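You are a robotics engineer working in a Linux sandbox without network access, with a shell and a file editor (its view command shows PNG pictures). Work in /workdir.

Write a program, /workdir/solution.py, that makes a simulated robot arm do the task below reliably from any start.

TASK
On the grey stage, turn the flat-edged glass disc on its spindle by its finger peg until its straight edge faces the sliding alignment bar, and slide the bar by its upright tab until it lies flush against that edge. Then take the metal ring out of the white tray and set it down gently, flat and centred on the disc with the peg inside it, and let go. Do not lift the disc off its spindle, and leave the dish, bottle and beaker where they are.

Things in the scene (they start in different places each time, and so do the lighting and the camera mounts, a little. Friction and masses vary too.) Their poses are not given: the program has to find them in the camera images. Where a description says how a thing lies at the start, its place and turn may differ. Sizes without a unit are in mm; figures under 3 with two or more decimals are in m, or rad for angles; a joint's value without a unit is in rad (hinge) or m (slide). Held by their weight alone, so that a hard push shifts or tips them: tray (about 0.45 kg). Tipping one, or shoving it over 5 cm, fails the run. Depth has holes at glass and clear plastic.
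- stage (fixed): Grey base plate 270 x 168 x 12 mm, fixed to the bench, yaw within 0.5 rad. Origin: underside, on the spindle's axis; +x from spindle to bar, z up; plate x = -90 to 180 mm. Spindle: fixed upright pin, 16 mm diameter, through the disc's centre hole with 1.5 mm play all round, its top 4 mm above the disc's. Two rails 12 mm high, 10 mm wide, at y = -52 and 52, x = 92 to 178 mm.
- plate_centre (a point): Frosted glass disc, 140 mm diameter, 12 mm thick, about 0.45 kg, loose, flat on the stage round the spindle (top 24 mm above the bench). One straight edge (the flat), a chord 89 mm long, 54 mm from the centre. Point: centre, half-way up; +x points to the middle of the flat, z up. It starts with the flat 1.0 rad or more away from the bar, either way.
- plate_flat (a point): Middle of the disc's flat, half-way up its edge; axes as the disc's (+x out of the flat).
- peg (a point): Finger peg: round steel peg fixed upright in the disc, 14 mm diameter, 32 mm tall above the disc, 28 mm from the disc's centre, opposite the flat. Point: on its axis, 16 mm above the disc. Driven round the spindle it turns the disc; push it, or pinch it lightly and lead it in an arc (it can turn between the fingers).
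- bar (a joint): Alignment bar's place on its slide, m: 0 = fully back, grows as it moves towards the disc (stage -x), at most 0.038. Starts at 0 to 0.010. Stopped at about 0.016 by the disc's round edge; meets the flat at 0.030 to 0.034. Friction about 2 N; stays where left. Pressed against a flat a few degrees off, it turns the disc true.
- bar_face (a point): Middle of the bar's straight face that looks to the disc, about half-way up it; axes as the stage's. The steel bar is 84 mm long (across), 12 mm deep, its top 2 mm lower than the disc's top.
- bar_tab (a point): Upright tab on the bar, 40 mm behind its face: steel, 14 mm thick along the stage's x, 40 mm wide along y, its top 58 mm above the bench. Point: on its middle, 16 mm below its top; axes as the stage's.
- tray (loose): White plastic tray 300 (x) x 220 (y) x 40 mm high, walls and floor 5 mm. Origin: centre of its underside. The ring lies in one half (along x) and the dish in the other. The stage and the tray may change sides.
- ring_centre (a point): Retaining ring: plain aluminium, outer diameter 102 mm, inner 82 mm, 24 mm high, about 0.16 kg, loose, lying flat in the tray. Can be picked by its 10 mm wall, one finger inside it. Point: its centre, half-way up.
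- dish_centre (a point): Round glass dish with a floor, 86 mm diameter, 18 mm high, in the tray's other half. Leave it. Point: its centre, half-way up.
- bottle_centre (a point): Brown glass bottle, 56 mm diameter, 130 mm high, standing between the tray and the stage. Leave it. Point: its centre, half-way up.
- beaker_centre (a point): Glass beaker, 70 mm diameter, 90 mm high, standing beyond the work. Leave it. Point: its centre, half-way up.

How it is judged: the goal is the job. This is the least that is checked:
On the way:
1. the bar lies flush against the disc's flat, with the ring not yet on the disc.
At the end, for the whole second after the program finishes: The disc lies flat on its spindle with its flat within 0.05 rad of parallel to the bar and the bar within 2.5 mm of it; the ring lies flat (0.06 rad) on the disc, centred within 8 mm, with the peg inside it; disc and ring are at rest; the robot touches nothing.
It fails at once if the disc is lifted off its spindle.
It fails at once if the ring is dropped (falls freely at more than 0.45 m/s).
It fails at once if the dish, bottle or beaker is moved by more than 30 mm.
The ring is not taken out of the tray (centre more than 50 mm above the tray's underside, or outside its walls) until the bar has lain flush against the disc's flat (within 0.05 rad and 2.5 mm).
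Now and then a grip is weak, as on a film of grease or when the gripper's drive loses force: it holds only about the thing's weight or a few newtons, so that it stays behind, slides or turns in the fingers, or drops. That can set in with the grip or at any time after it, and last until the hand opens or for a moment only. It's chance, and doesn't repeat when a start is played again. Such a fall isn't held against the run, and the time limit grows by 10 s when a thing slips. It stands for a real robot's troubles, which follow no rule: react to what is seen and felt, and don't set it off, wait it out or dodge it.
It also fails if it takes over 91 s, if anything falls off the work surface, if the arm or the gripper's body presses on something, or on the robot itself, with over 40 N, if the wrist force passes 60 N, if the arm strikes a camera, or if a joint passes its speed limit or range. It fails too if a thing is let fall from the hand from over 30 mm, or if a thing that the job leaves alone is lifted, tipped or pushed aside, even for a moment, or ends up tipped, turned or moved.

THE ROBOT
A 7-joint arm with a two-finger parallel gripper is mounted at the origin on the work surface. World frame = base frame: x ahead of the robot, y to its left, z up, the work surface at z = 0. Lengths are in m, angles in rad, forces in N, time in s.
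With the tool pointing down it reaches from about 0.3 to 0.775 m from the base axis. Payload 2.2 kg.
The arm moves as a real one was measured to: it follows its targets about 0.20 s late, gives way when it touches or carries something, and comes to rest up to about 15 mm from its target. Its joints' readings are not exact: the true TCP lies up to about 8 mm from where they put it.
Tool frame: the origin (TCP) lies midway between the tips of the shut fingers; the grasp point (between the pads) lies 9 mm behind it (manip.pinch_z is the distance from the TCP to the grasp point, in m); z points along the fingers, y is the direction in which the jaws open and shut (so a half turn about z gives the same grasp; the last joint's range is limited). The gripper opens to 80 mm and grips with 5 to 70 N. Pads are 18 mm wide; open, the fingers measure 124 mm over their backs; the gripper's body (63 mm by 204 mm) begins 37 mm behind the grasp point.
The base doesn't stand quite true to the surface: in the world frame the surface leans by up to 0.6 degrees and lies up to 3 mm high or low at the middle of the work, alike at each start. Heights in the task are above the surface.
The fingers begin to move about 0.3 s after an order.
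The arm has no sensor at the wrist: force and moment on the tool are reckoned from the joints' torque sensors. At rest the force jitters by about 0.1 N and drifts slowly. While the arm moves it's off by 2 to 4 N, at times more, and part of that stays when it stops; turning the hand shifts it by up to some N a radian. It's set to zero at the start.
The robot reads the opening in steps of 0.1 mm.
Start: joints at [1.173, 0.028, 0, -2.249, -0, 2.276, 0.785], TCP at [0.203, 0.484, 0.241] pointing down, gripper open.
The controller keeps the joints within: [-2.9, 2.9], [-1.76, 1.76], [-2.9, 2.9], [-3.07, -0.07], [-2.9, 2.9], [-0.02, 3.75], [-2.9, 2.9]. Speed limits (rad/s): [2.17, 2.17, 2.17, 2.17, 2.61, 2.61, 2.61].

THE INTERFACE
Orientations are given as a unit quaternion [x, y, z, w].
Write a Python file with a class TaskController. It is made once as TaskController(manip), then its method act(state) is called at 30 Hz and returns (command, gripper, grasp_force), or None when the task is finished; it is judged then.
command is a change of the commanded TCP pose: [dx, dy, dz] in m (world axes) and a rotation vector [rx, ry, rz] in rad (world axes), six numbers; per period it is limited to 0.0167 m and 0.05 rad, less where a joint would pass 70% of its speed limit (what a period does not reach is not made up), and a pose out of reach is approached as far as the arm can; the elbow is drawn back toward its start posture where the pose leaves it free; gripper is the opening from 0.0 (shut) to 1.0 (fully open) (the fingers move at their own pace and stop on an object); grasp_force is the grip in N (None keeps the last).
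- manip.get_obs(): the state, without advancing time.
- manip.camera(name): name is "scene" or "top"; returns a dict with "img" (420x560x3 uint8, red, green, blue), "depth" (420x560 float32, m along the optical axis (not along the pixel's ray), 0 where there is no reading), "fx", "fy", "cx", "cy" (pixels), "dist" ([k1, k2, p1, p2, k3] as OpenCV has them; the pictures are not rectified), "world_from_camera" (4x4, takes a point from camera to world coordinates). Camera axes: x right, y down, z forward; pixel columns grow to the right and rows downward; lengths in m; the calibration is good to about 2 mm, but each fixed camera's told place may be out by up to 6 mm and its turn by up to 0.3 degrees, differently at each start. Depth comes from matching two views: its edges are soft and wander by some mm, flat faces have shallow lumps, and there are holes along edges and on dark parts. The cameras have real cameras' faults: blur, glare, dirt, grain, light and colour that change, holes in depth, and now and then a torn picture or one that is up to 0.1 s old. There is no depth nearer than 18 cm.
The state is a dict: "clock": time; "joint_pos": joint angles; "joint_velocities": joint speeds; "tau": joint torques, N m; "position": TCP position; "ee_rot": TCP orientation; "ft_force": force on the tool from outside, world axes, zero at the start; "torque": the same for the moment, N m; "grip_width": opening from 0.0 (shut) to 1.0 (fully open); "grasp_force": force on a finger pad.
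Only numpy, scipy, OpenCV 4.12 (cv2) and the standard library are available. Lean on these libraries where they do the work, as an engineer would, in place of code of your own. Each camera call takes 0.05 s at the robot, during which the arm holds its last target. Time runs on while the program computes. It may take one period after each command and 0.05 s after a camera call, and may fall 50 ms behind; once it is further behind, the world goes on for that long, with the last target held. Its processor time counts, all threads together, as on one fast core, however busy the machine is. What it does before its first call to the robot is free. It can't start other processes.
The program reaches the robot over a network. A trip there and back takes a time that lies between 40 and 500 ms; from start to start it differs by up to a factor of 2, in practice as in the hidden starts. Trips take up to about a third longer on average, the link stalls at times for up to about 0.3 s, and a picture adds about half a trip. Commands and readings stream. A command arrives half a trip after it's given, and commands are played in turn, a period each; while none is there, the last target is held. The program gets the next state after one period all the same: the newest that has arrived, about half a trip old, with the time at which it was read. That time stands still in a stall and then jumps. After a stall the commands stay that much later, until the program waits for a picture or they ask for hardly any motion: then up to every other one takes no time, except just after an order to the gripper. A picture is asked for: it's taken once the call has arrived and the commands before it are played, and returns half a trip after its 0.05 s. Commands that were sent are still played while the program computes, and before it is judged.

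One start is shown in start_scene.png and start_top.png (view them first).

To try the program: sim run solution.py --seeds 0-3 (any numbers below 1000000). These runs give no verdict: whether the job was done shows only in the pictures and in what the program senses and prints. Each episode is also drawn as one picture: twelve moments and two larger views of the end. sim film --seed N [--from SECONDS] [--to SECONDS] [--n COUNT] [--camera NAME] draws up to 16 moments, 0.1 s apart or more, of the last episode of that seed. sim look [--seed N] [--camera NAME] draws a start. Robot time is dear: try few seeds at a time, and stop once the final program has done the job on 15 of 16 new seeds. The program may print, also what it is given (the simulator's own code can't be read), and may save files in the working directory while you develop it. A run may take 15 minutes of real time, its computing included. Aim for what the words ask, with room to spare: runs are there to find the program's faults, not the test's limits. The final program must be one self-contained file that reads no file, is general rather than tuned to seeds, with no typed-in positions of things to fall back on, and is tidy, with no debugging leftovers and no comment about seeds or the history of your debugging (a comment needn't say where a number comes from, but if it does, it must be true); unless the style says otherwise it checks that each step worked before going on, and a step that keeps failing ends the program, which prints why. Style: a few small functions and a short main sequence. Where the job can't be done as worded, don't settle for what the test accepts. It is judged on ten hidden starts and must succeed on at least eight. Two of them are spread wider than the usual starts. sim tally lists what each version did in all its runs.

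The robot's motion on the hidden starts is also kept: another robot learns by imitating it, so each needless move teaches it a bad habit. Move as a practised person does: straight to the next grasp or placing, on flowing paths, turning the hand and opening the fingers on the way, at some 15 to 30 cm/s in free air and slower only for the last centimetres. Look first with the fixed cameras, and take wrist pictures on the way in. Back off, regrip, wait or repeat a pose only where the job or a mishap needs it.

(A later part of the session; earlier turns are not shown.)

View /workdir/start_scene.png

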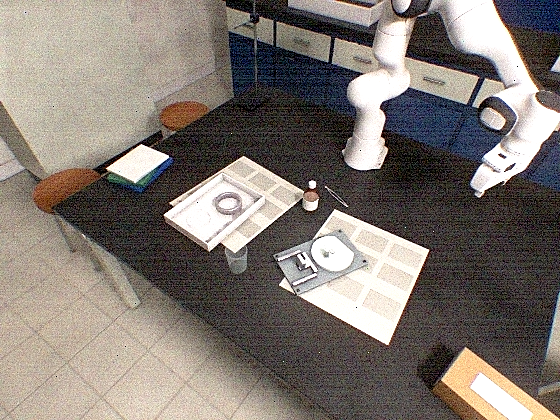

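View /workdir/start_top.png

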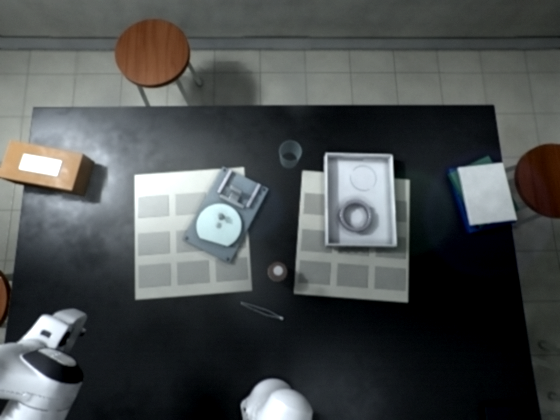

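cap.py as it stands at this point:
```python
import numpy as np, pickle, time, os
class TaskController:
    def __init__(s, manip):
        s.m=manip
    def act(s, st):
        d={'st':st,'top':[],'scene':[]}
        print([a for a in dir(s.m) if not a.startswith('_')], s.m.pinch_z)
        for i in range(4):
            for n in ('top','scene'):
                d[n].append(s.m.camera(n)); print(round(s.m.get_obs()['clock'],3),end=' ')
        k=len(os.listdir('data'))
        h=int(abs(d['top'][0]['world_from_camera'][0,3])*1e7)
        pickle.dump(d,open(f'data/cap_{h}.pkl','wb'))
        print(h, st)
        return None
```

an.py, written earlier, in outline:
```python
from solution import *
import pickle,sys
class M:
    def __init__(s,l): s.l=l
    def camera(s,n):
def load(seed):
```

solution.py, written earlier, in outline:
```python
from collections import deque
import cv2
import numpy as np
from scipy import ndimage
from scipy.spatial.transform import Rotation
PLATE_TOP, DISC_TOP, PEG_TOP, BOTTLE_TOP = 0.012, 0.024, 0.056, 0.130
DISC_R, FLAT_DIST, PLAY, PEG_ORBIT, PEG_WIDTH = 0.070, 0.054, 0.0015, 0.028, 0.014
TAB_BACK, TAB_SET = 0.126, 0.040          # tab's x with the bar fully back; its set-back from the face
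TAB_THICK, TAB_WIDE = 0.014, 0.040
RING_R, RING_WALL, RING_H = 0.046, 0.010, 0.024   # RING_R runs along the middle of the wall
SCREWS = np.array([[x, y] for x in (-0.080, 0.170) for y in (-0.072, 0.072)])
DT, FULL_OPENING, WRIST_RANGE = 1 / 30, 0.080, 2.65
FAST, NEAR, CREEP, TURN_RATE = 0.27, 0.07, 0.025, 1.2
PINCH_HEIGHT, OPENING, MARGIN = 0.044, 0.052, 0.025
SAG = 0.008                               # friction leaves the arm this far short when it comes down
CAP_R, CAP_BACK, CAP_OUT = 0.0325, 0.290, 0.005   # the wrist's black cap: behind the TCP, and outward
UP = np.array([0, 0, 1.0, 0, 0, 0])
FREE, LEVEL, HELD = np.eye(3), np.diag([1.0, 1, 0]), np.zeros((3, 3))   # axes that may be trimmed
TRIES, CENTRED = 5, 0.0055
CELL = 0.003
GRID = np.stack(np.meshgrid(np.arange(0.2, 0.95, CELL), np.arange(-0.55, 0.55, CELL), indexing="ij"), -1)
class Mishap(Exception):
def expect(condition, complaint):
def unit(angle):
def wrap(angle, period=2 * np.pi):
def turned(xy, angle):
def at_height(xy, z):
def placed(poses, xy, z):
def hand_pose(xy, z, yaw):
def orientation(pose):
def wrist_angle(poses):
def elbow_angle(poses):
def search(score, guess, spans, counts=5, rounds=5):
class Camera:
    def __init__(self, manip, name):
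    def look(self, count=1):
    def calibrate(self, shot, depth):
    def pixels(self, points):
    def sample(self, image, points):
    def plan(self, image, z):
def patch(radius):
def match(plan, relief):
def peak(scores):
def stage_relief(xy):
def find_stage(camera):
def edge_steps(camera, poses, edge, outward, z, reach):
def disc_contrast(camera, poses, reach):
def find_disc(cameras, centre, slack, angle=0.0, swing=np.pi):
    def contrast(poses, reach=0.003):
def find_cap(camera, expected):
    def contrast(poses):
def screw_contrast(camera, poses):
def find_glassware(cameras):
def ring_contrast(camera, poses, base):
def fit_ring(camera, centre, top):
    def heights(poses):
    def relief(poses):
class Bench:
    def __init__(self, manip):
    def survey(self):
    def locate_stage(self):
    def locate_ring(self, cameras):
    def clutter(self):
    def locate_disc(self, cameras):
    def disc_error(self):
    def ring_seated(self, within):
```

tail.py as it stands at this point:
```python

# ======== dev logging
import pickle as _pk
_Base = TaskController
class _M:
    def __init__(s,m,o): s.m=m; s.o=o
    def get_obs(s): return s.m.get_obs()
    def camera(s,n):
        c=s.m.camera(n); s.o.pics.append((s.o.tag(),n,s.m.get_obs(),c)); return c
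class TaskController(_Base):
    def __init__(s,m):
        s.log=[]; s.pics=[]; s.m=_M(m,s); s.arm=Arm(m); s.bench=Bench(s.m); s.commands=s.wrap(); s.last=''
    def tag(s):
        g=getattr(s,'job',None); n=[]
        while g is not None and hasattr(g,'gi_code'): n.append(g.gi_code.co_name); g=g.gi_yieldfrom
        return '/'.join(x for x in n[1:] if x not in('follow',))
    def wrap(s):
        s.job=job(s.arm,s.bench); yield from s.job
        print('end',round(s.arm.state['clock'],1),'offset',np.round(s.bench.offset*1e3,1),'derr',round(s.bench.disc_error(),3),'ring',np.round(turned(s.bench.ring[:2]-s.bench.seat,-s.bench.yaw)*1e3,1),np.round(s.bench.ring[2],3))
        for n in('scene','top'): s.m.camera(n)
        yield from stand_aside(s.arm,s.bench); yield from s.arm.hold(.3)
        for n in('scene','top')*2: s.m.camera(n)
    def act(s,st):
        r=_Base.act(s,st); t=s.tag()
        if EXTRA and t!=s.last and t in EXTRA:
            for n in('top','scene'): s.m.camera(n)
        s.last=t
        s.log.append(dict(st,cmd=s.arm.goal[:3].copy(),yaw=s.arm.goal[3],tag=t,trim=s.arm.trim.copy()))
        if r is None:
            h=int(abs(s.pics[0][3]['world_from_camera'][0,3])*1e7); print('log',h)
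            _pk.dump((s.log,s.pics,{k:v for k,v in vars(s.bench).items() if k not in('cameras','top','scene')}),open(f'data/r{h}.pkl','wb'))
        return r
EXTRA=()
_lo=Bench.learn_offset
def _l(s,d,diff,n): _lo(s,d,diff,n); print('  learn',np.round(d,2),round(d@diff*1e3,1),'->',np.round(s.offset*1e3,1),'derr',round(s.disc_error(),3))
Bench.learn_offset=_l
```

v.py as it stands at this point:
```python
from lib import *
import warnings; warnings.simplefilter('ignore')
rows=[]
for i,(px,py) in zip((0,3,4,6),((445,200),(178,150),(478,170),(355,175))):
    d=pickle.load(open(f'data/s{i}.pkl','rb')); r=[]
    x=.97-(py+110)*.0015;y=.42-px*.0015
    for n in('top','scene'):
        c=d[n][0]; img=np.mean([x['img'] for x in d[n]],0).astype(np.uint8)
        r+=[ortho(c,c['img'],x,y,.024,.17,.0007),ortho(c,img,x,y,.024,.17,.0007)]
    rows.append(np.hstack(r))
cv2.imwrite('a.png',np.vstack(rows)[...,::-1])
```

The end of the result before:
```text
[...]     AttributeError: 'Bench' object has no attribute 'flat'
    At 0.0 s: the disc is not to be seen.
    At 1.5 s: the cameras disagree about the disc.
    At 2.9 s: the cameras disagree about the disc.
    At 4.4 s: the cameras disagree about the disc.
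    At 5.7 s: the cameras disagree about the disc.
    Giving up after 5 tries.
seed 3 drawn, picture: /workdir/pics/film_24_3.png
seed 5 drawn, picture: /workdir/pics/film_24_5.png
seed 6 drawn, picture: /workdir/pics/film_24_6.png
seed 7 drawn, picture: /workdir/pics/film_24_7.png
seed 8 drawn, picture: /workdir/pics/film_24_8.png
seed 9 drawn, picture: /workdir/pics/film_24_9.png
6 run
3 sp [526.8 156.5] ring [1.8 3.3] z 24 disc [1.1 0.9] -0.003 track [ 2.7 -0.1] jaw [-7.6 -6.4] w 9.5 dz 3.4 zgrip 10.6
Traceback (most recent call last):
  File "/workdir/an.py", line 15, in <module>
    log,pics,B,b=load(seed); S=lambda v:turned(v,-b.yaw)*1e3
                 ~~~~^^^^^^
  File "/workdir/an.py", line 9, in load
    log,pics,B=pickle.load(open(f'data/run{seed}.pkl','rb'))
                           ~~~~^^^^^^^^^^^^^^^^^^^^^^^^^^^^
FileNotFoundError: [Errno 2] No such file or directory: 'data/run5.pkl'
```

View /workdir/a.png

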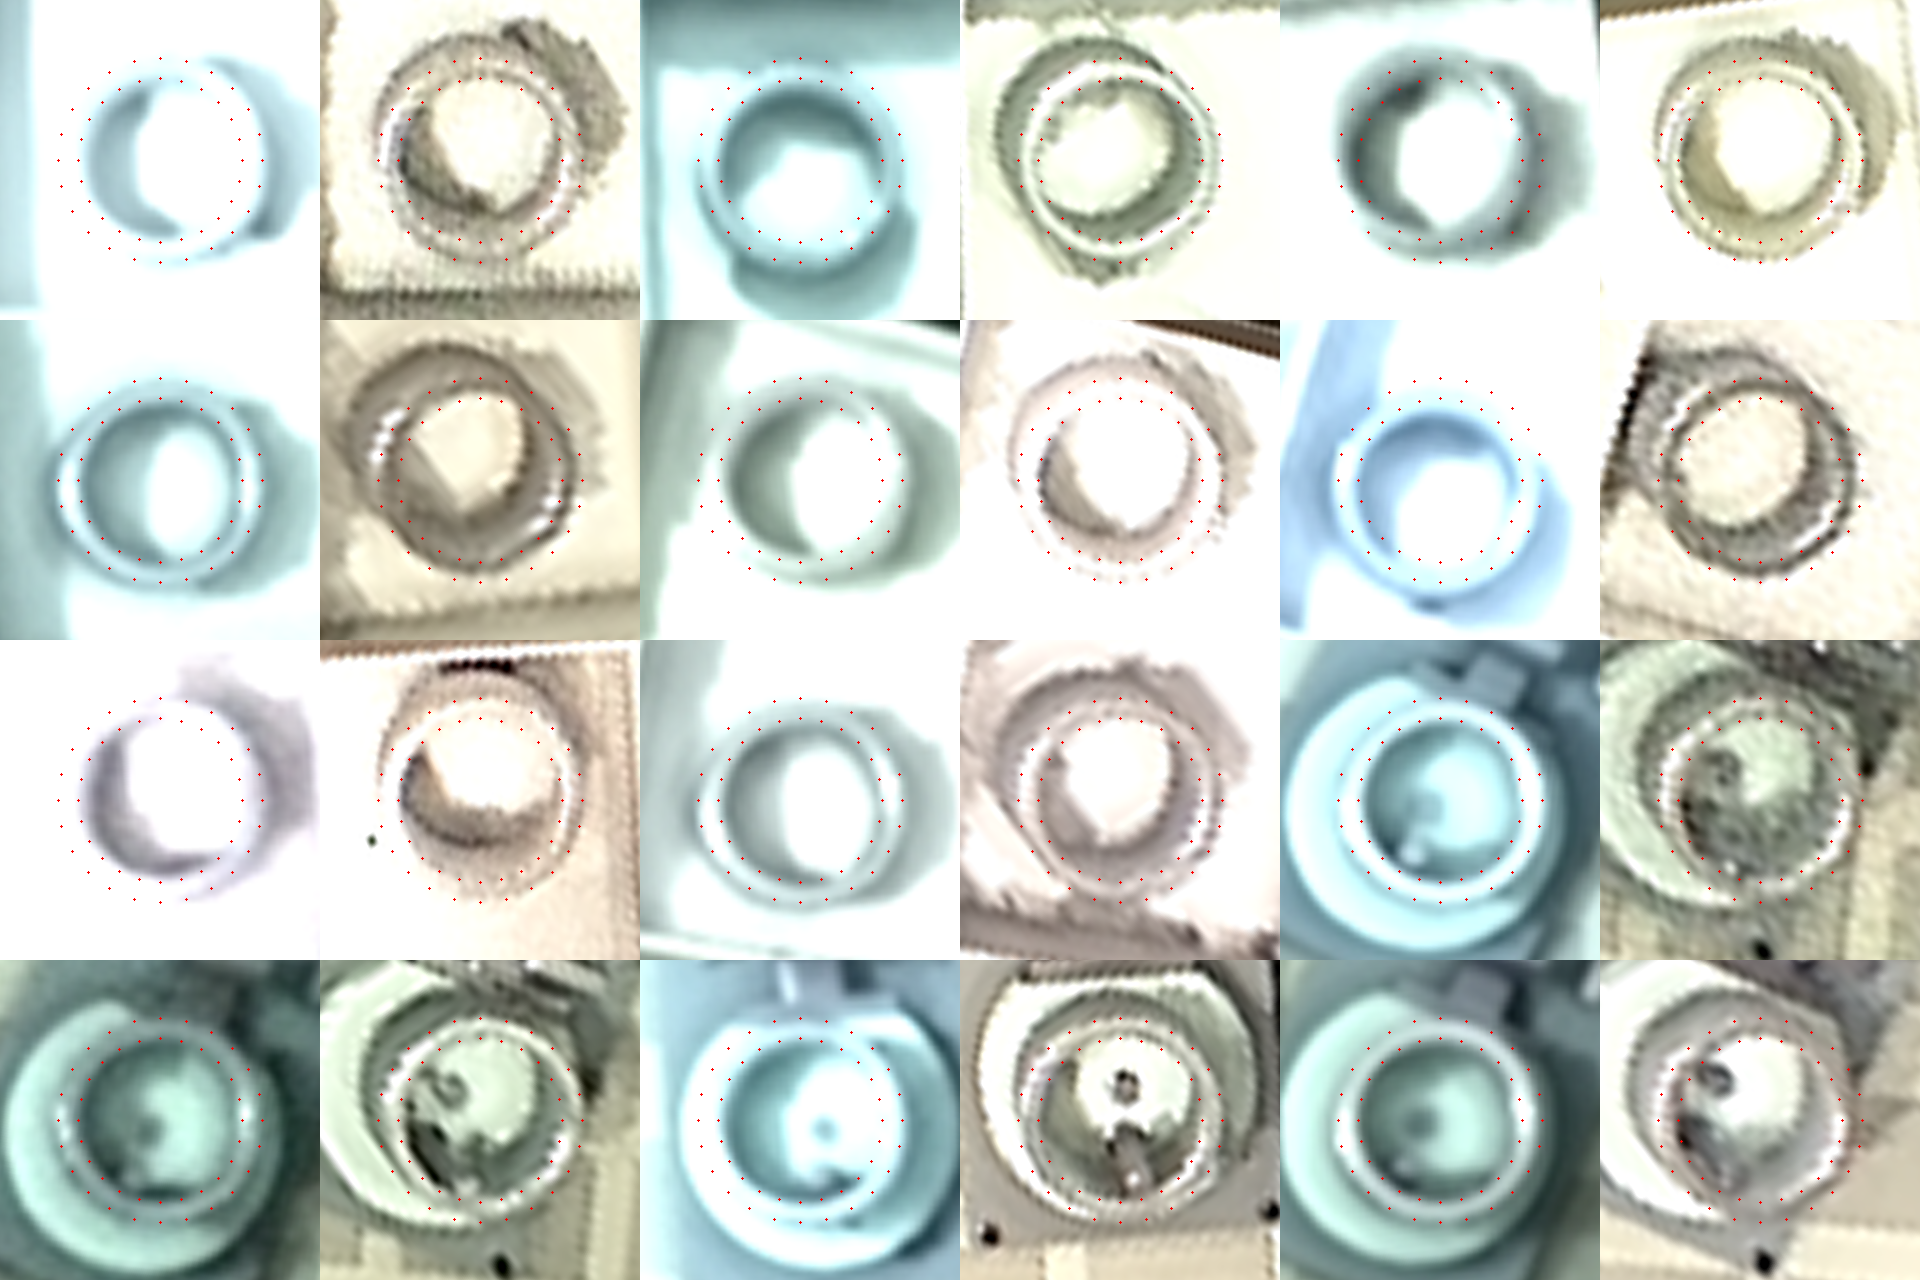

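```bash
cd /workdir; cat > cap.py <<'E'
import pickle
class TaskController:
    def __init__(s, manip): s.m=manip
    def act(s, st):
        d={'st':st,**{n:[s.m.camera(n) for i in range(2)] for n in('top','scene')}}
        h=int(abs(d['top'][0]['world_from_camera'][0,3])*1e7)
        pickle.dump(d,open(f'data/r{h}.pkl','wb')); print('log',h)
E
sim run cap.py --seeds 9-24 > out2.txt; sim run cap.py --seeds 25-40 >> out2.txt; awk '/^seed [0-9]+:/{s=$2; sub(":","",s)} /^ +log /{print "mv data/r"$2".pkl data/s"s".pkl"}' out2.txt | sh; tail -3 out2.txt; ls data | wc -l
sed -i 's/        if r is None:/        if r is None or (st["clock"]>88 and not hasattr(s,"dumped")):\n            s.dumped=1/' tail.py
sed -i "s/^        print('end'/        if hasattr(s.bench,'ring'): print('end'/" tail.py
cat > t6.py <<'E'
from an import *
import solution
msgs=[]; solution.expect=lambda c,m: c or msgs.append(m)
class M2:
    def __init__(s,d): s.d=d; s.i=0
    def camera(s,n): s.i+=1; return s.d[n][s.i%2]
ims=[]
for i in range(41):
    d=pickle.load(open(f'data/s{i}.pkl','rb')); b=Bench(M2(d)); msgs.clear(); b.survey(); a=Arm(type('m',(),{'get_obs':lambda s:d['st']})())
    arc=plan_turn(a,b); ds=[find_disc([c],b.spindle,.003) for c in b.cameras]
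    sc=[search(lambda p:screw_contrast(c,p),np.r_[b.spindle,b.yaw],[.005,.005,.03]) for c in b.cameras]
    print(i,b.spindle*1e3,'yaw %.2f d %.3f'%(b.yaw,sc[0][0][2]-sc[1][0][2]),'err %.2f d %.3f'%(b.disc_error(),wrap(ds[0][2]-ds[1][2])),*['%.2f'%disc_contrast(c,x[None],.003)[0] for c,x in zip(b.cameras,ds)],*[(x[0][:2]-b.spindle)*1e3 for x in sc],'%.0f %.0f'%(sc[0][1],sc[1][1]),'ring',b.ring*1e3,b.ring_slope.any()*1,'gl',len(b.glassware),'clr %.0f'%(clearance(arc,b.glassware).min()*1e3),msgs)
    r=[]
    for c in b.cameras:
        xy=b.spindle+turned(-np.stack(np.meshgrid(np.arange(-150,150)*.001,np.arange(-100,100)*.001,indexing='ij'),-1)+[.045,0],b.yaw)
        o=cv2.remap(d[c.name][0]['img'],c.pixels(at_height(xy,.024)).astype(np.float32),None,cv2.INTER_CUBIC); cv2.putText(o,str(i),(5,20),0,.7,(255,0,0),2); r.append(o)
    ims.append(np.hstack(r))
ims=ims[5:]; ims+=[ims[0]*0]*(-len(ims)%6)
cv2.imwrite('a.png',np.vstack([np.hstack(ims[k:k+6]) for k in range(0,len(ims),6)])[...,::-1])
E
python3 t6.py
```

View /workdir/a.png

```text
  printed:
    log 3209118
16 run
49
0 [ 457.  -224.3] yaw -0.49 d -0.007 err 1.62 d 0.009 0.75 0.70 [ 0.9 -1.1] [-0.6 -0.9] 48 76 ring [578.6 200.2   4.5] 0 gl 115 clr 76 []
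1 [498.  107.6] yaw 0.46 d -0.007 err -2.40 d -0.019 0.81 0.80 [-1.7  1.7] [-0.8 -0.5] 28 68 ring [ 623.3 -152.6    4.1] 0 gl 117 clr 16 []
2 [ 461.5 -210.5] yaw -0.41 d -0.003 err -2.84 d 0.012 0.81 0.75 [ 1.4 -0.8] [-1.9 -3.1] 43 74 ring [684.1 201.2   5. ] 0 gl 116 clr 84 []
3 [527.  156.7] yaw 0.08 d 0.005 err -2.85 d 0.003 0.58 0.77 [1.9 0. ] [ 0.6 -0.3] 48 82 ring [ 463.1 -293.3    4.5] 0 gl 116 clr 42 []
4 [ 514.3 -277.5] yaw -0.42 d -0.005 err -2.85 d -0.012 0.78 0.64 [ 0.3 -1.4] [-0.3 -0.5] 45 98 ring [654.8 117.    4.6] 0 gl 117 clr 97 []
5 [449.6 276.5] yaw -0.22 d -0.009 err -2.88 d -0.006 0.61 0.81 [ 0.5 -0.9] [-0.3 -1.2] 39 78 ring [ 544.3 -223.2    4.5] 0 gl 116 clr 104 []
6 [ 507.5 -106.3] yaw -0.12 d 0.000 err -1.03 d 0.009 0.83 0.80 [ 1.2 -0.2] [ 0.3 -0.8] 41 60 ring [554.7 261.4   4.8] 0 gl 116 clr 50 []
7 [431.5 198.2] yaw -0.27 d 0.007 err -2.08 d 0.038 0.55 0.72 [ 0.2 -2.5] [ 1.6 -0.6] 51 95 ring [ 517.4 -254.7    4.4] 0 gl 118 clr 47 []
Traceback (most recent call last):
  File "/workdir/t6.py", line 9, in <module>
    d=pickle.load(open(f'data/s{i}.pkl','rb')); b=Bench(M2(d)); msgs.clear(); b.survey(); a=Arm(type('m',(),{'get_obs':lambda s:d['st']})())
                  ~~~~^^^^^^^^^^^^^^^^^^^^^^^
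FileNotFoundError: [Errno 2] No such file or directory: 'data/s8.pkl'
```

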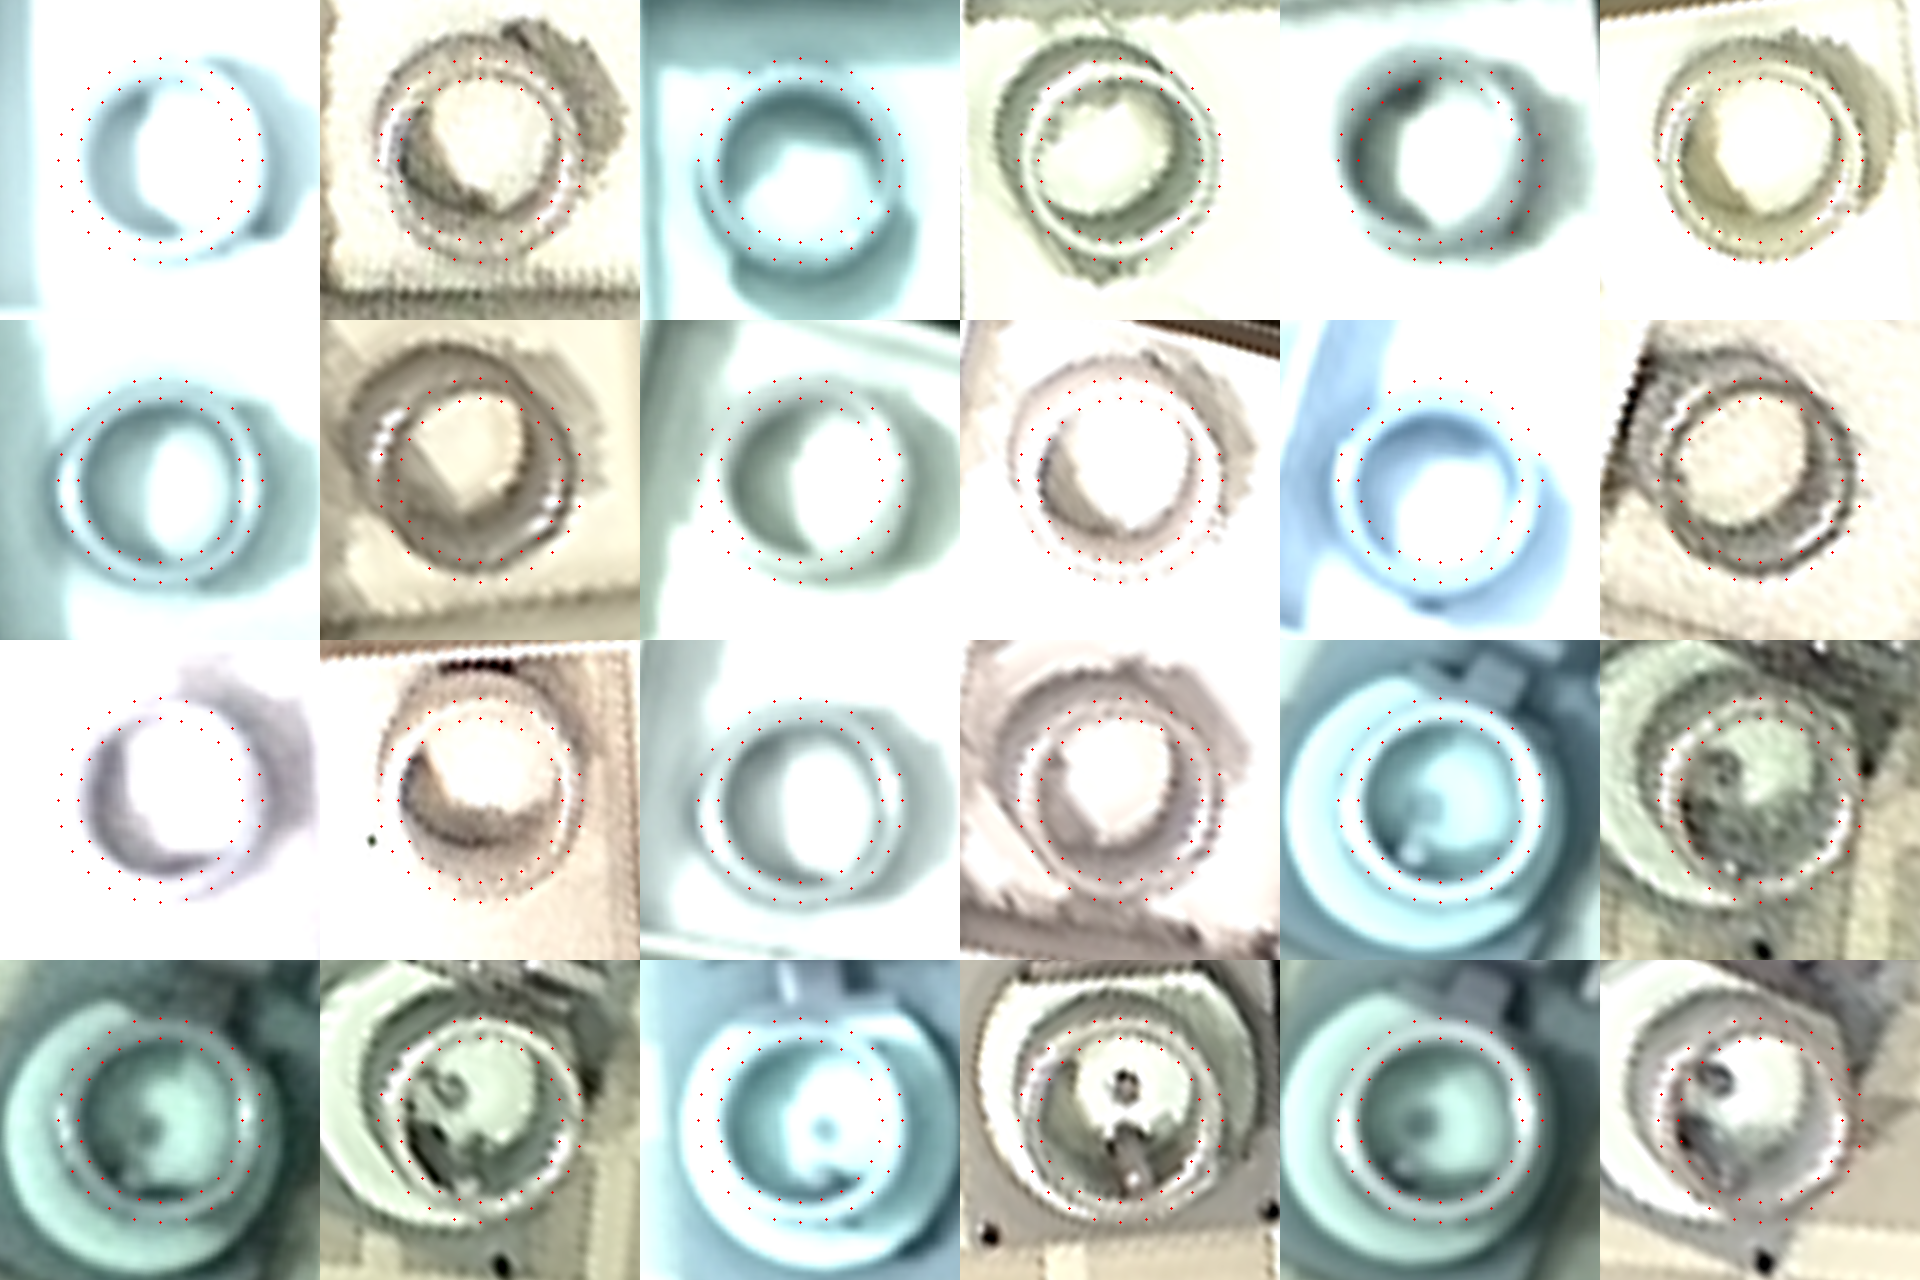

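```bash
cd /workdir; rm a.png; sed -i 's/for i in range(41):/for i in [k for k in range(41) if k!=8]:/; s/ims=ims\[5:\]/ims=ims[4:]/' t6.py; python3 t6.py | tail -32
```

View /workdir/a.png

```text
9 [432.1 142.5] yaw 0.28 d 0.003 err -0.88 d 0.506 0.25 0.75 [-1.4  4.4] [ 0.9 -1.3] 50 68 ring [ 510.5 -274.3    5.9] 0 gl 118 clr 35 ['the disc is not to be seen', 'the cameras disagree about the disc', 'the disc is not to be seen']
10 [ 443.4 -306.7] yaw -0.35 d 0.004 err 2.82 d 0.003 0.79 0.74 [ 1.1 -1.3] [-0.8 -3.7] 39 57 ring [541.4 248.2   5. ] 0 gl 114 clr 127 []
11 [ 391.8 -251.8] yaw -0.47 d -0.007 err 2.43 d -0.019 0.25 0.74 [0.5 3.6] [0.5 0.5] 33 63 ring [520.2 236.4   6.2] 0 gl 117 clr 64 ['the disc is not to be seen', 'the disc is not to be seen']
12 [577.3  84.2] yaw -0.32 d 0.002 err -1.34 d 0.147 0.53 0.72 [-0.8 -0.3] [-2.  -0.3] 43 81 ring [ 377.2 -271.3    4.1] 0 gl 114 clr 40 []
13 [389.  293.5] yaw -0.24 d 0.000 err -1.37 d -0.097 0.73 0.72 [ 0.8 -1.2] [-1.1 -1.7] 29 86 ring [ 452.3 -145.     3.8] 0 gl 115 clr 84 []
14 [488.6 279.1] yaw 0.36 d -0.004 err 2.51 d -0.019 0.80 0.73 [-0.5 -0.9] [ 0.6 -0.5] 38 96 ring [ 519.1 -176.2    5.2] 0 gl 118 clr 135 []
15 [ 431.  -245.7] yaw -0.45 d -0.003 err 2.92 d 0.009 0.86 0.72 [ 0.  -0.2] [-3.4 -4.2] 41 71 ring [493.8 189.2   5.5] 0 gl 115 clr 63 []
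16 [422.1 234.6] yaw -0.16 d -0.006 err -1.68 d 0.003 0.74 0.77 [ 0.  -1.3] [-1.4 -1.4] 41 64 ring [ 488.7 -331.4    5. ] 0 gl 116 clr 66 []
17 [ 558.8 -217.8] yaw -0.13 d -0.005 err -1.39 d 1.057 0.60 0.29 [ 0.6 -0.8] [-8.4 -2.2] 52 119 ring [477.8 193.8   5.6] 0 gl 114 clr 108 ['the cameras disagree about the disc']
18 [470.7 269.4] yaw -0.42 d -0.002 err 1.41 d 0.019 0.37 0.83 [0.3 3.4] [-0.8  0.6] 40 85 ring [ 441.1 -296.6    3.4] 0 gl 112 clr 109 []
19 [550.3 214.9] yaw -0.43 d -0.004 err -2.74 d 0.009 0.75 0.79 [-0.9 -2.2] [ 0.8 -0.8] 33 89 ring [ 657.1 -192.1    5.1] 0 gl 116 clr 70 []
20 [573.3 124.7] yaw 0.02 d 0.006 err -2.30 d 0.009 0.66 0.79 [ 1.2 -1.3] [-0.9 -2.2] 35 79 ring [ 402.9 -249.7    4.3] 0 gl 116 clr 56 []
21 [ 489.6 -271.4] yaw -0.41 d 0.000 err 1.04 d 0.006 0.81 0.69 [ 1.7 -0.6] [-0.8 -0.9] 45 59 ring [536.6 222.    5.7] 0 gl 116 clr 145 []
22 [438.1 247.7] yaw 0.15 d 0.003 err -3.04 d 0.006 0.71 0.73 [ 1.2 -0.8] [ 1.6 -1.1] 42 73 ring [586.9 -59.3   5.6] 0 gl 115 clr 72 []
23 [ 442.5 -283.7] yaw -0.39 d 0.007 err -1.25 d 0.050 0.82 0.68 [ 0.9 -1.4] [-2.2 -2. ] 37 62 ring [646.  197.3   6.3] 0 gl 115 clr 141 []
24 [573.9 144.2] yaw 0.01 d -0.001 err 1.25 d 0.003 0.86 0.78 [1.2 0.2] [ 0.5 -1.4] 32 84 ring [ 358.8 -254.2    4.5] 0 gl 116 clr 70 []
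25 [ 499.4 -170.3] yaw -0.13 d 0.000 err -2.51 d -0.009 0.81 0.73 [ 0.3 -1.3] [-3.1 -2.8] 44 87 ring [371.5 308.3   4.9] 0 gl 113 clr 54 []
26 [ 582.3 -167.4] yaw 0.21 d -0.014 err 1.18 d 0.019 0.82 0.83 [ 0.2 -0.8] [-1.6 -2.3] 32 86 ring [598.9 166.6   5.6] 0 gl 114 clr 93 []
27 [496.  114.4] yaw -0.05 d 0.026 err 1.69 d -0.031 0.59 0.38 [-3.7 -1.6] [-2.8 -9.5] 10 10 ring [ 403.7 -202.6    2.3] 0 gl 31 clr 115 ['the cameras disagree about the stage']
28 [511.7 -80. ] yaw -0.47 d 0.006 err 1.77 d -0.013 0.85 0.78 [ 0.3 -0.9] [0.5 0.2] 31 83 ring [541.9 261.9   4.7] 0 gl 116 clr 44 []
29 [ 503.5 -271.9] yaw -0.23 d 0.006 err 1.08 d 0.021 0.87 0.77 [ 0.6 -0.6] [-0.2 -1.1] 38 52 ring [638.6 192.2   5.5] 0 gl 115 clr 79 []
30 [ 417.  -305.4] yaw 0.09 d -0.001 err 1.40 d -0.025 0.85 0.68 [ 0.3 -0.2] [ 0.  -0.2] 40 68 ring [578.8 159.8   4.2] 0 gl 117 clr 132 []
31 [556.5 212. ] yaw -0.03 d -0.009 err 2.26 d -0.019 0.61 0.73 [0.3 0.3] [ 0.9 -1.3] 38 106 ring [ 536.9 -303.7    5. ] 0 gl 116 clr 109 []
32 [477.8 299.2] yaw -0.18 d 0.003 err 2.71 d -0.003 0.71 0.62 [1.4 0.5] [ 1.2 -0.9] 27 93 ring [457.7 -92.6   4.6] 0 gl 118 clr 153 []
33 [586.7 130.3] yaw -0.25 d 0.002 err -1.54 d 0.028 0.75 0.71 [ 1.7 -0.6] [0.  0.3] 35 98 ring [ 415.7 -163.2    5.2] 0 gl 114 clr 54 []
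34 [ 433.6 -186.1] yaw 0.15 d 0.006 err 2.02 d -0.019 0.85 0.81 [ 0.6 -1.3] [-2.2 -1.9] 37 59 ring [435.  314.4   6.2] 0 gl 118 clr 38 []
35 [578.1 111.9] yaw 0.45 d -0.008 err 1.10 d -0.009 0.77 0.71 [-0.6 -0.3] [-0.3 -1.6] 40 96 ring [ 435.9 -317.4    5.2] 0 gl 147 clr 68 []
36 [ 562.4 -117.9] yaw -0.10 d 0.000 err 2.47 d 0.000 0.79 0.83 [ 1.2 -0.6] [-0.5 -1.6] 31 74 ring [427.4 174.7   5.6] 0 gl 116 clr 51 []
37 [472.2 223.6] yaw 0.21 d 0.006 err -2.04 d -0.112 0.31 0.77 [1.2 3.1] [-0.6 -1.9] 53 93 ring [ 467.8 -320.4    3.9] 0 gl 115 clr 78 ['the cameras disagree about the disc']
38 [ 503.8 -123.8] yaw 0.13 d -0.001 err 2.14 d 0.009 0.82 0.78 [-0.3 -1.6] [1.1 0. ] 42 83 ring [487.9 282.1   5.3] 0 gl 120 clr 55 []
39 [565.  239.9] yaw -0.19 d 0.000 err -1.92 d 0.000 0.59 0.77 [ 1.7 -0.6] [-0.9 -1.7] 32 97 ring [ 607.2 -111.6    5.3] 0 gl 116 clr 80 []
40 [470.3 166. ] yaw -0.44 d -0.006 err 2.55 d -0.016 0.77 0.83 [0.3 0.2] [-0.8 -2.2] 42 93 ring [ 589.2 -248.5    4.5] 0 gl 114 clr 65 []
```

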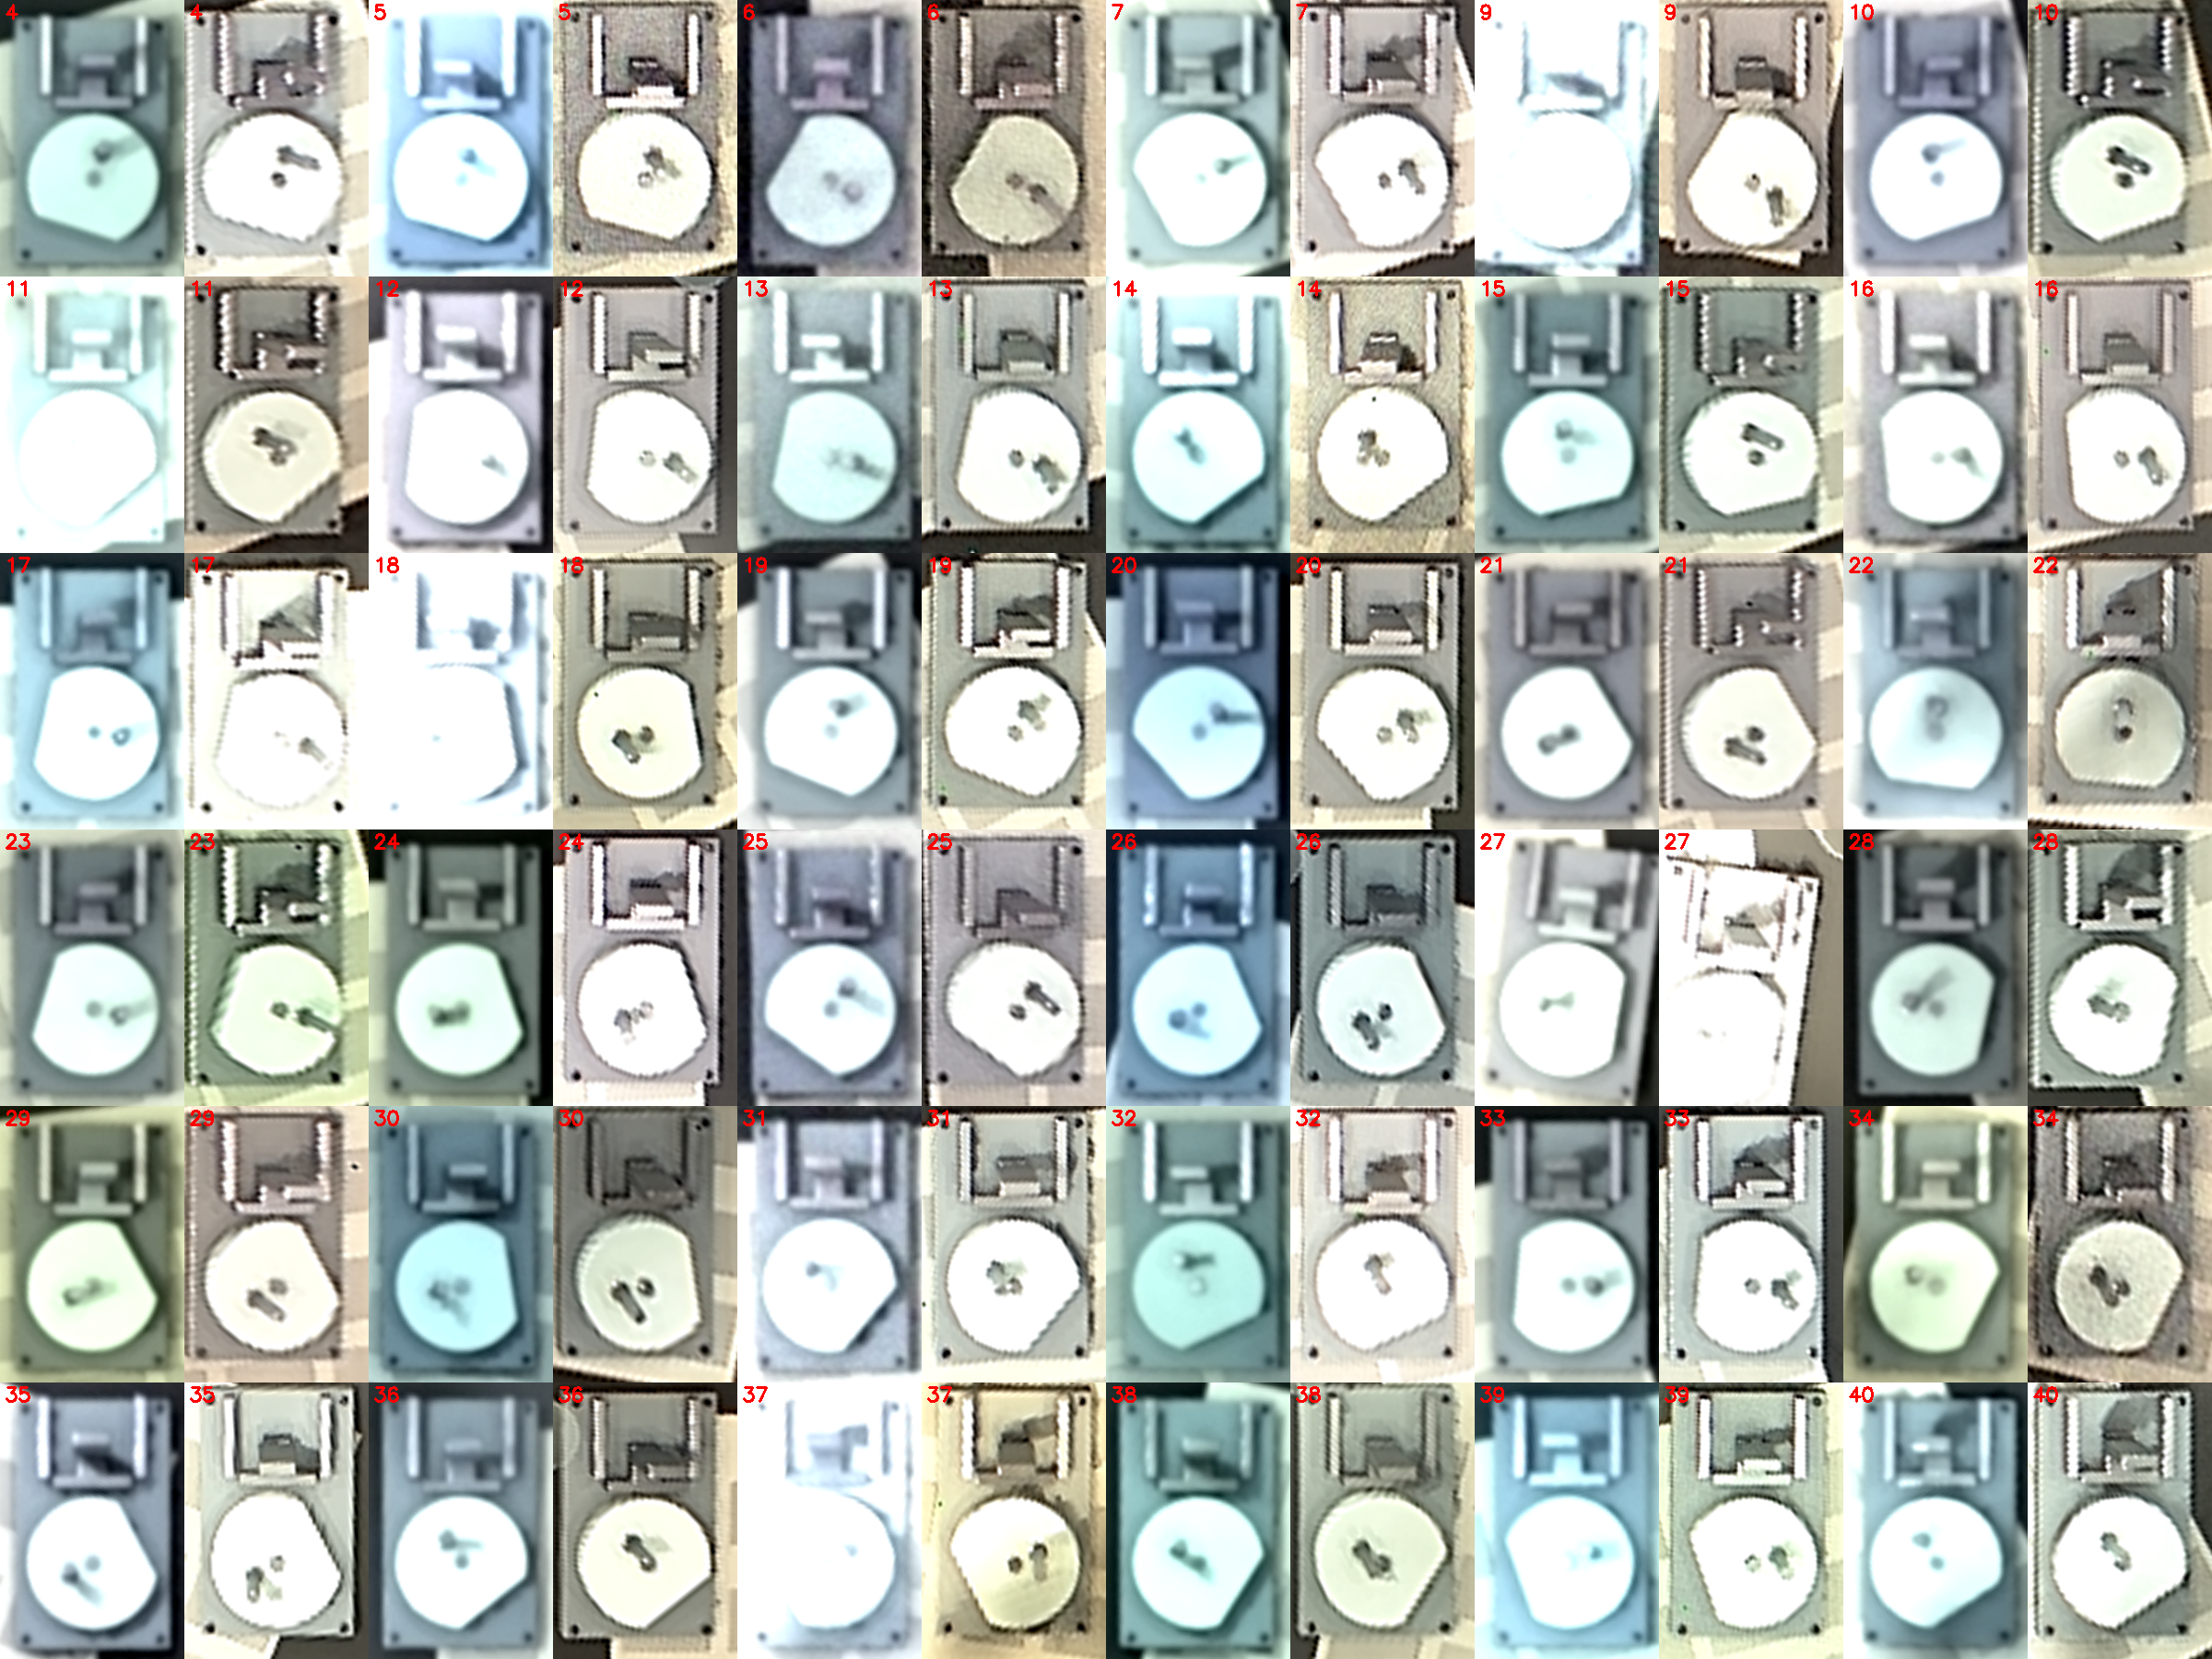

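```bash
cd /workdir; cat > t7.py <<'E'
from an import *
import solution
solution.expect=lambda c,m: c or print('!',m)
r=[]
for seed in sys.argv[1:]:
    log,pics,B,b=load(seed); S=lambda v:turned(v,-b.yaw)*1e3
    for p in pics:
        if p[0]=='move_ring':
            see(b.scene,[p]); b.locate_ring([b.scene]); print(seed,S(b.ring[:2]-b.seat),b.ring[2]*1e3,fit_ring(b.scene,b.seat,.048)[2:]*100,p[2]['position'])
            u,v=b.scene.pixels(np.r_[b.spindle,.04]).astype(int); r.append(cv2.resize(p[3]['img'][v-40:v+30,u-35:u+35],None,fx=5,fy=5))
cv2.imwrite('b.png',np.hstack(r)[...,::-1])
E
python3 t7.py 3 6 7 8; python3 an.py 3 6 7 8
```

View /workdir/b.png

View /workdir/a.png

```text
3 sp [526.8 156.5] ring [1.8 3.3] z 24 disc [1.1 0.9] -0.003 track [ 2.7 -0.1] jaw [-7.6 -6.4] w 9.5 dz 3.4 zgrip 10.6
6 sp [ 507.5 -106.3] ring [2.3 0.9] z 24 disc [-0.3  2. ] 0.000 track [2.1 0.3] jaw [-2.7 -9.6] w 9.5 dz -3.8 zgrip 15.2
7 sp [431.6 198.2] ring [-1.5  3.8] z 24 disc [1.3 1.7] -0.081 track [0.8 0.7] jaw [2.7 9.6] w 9.9 dz 0.8 zgrip 11.4
8 sp [ 475.4 -134.5] ring [ 3.3 -0.9] z 23 disc [ 1.8 -0.3] 0.125 track [ 2.8 -1.1] jaw [ 7.6 -6.4] w 8.8 dz -2.2 zgrip 13.7
Traceback (most recent call last):
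  File "/workdir/t7.py", line 11, in <module>
    cv2.imwrite('b.png',np.hstack(r)[...,::-1])
                        ~~~~~~~~~^^^
ValueError: need at least one array to concatenate
```

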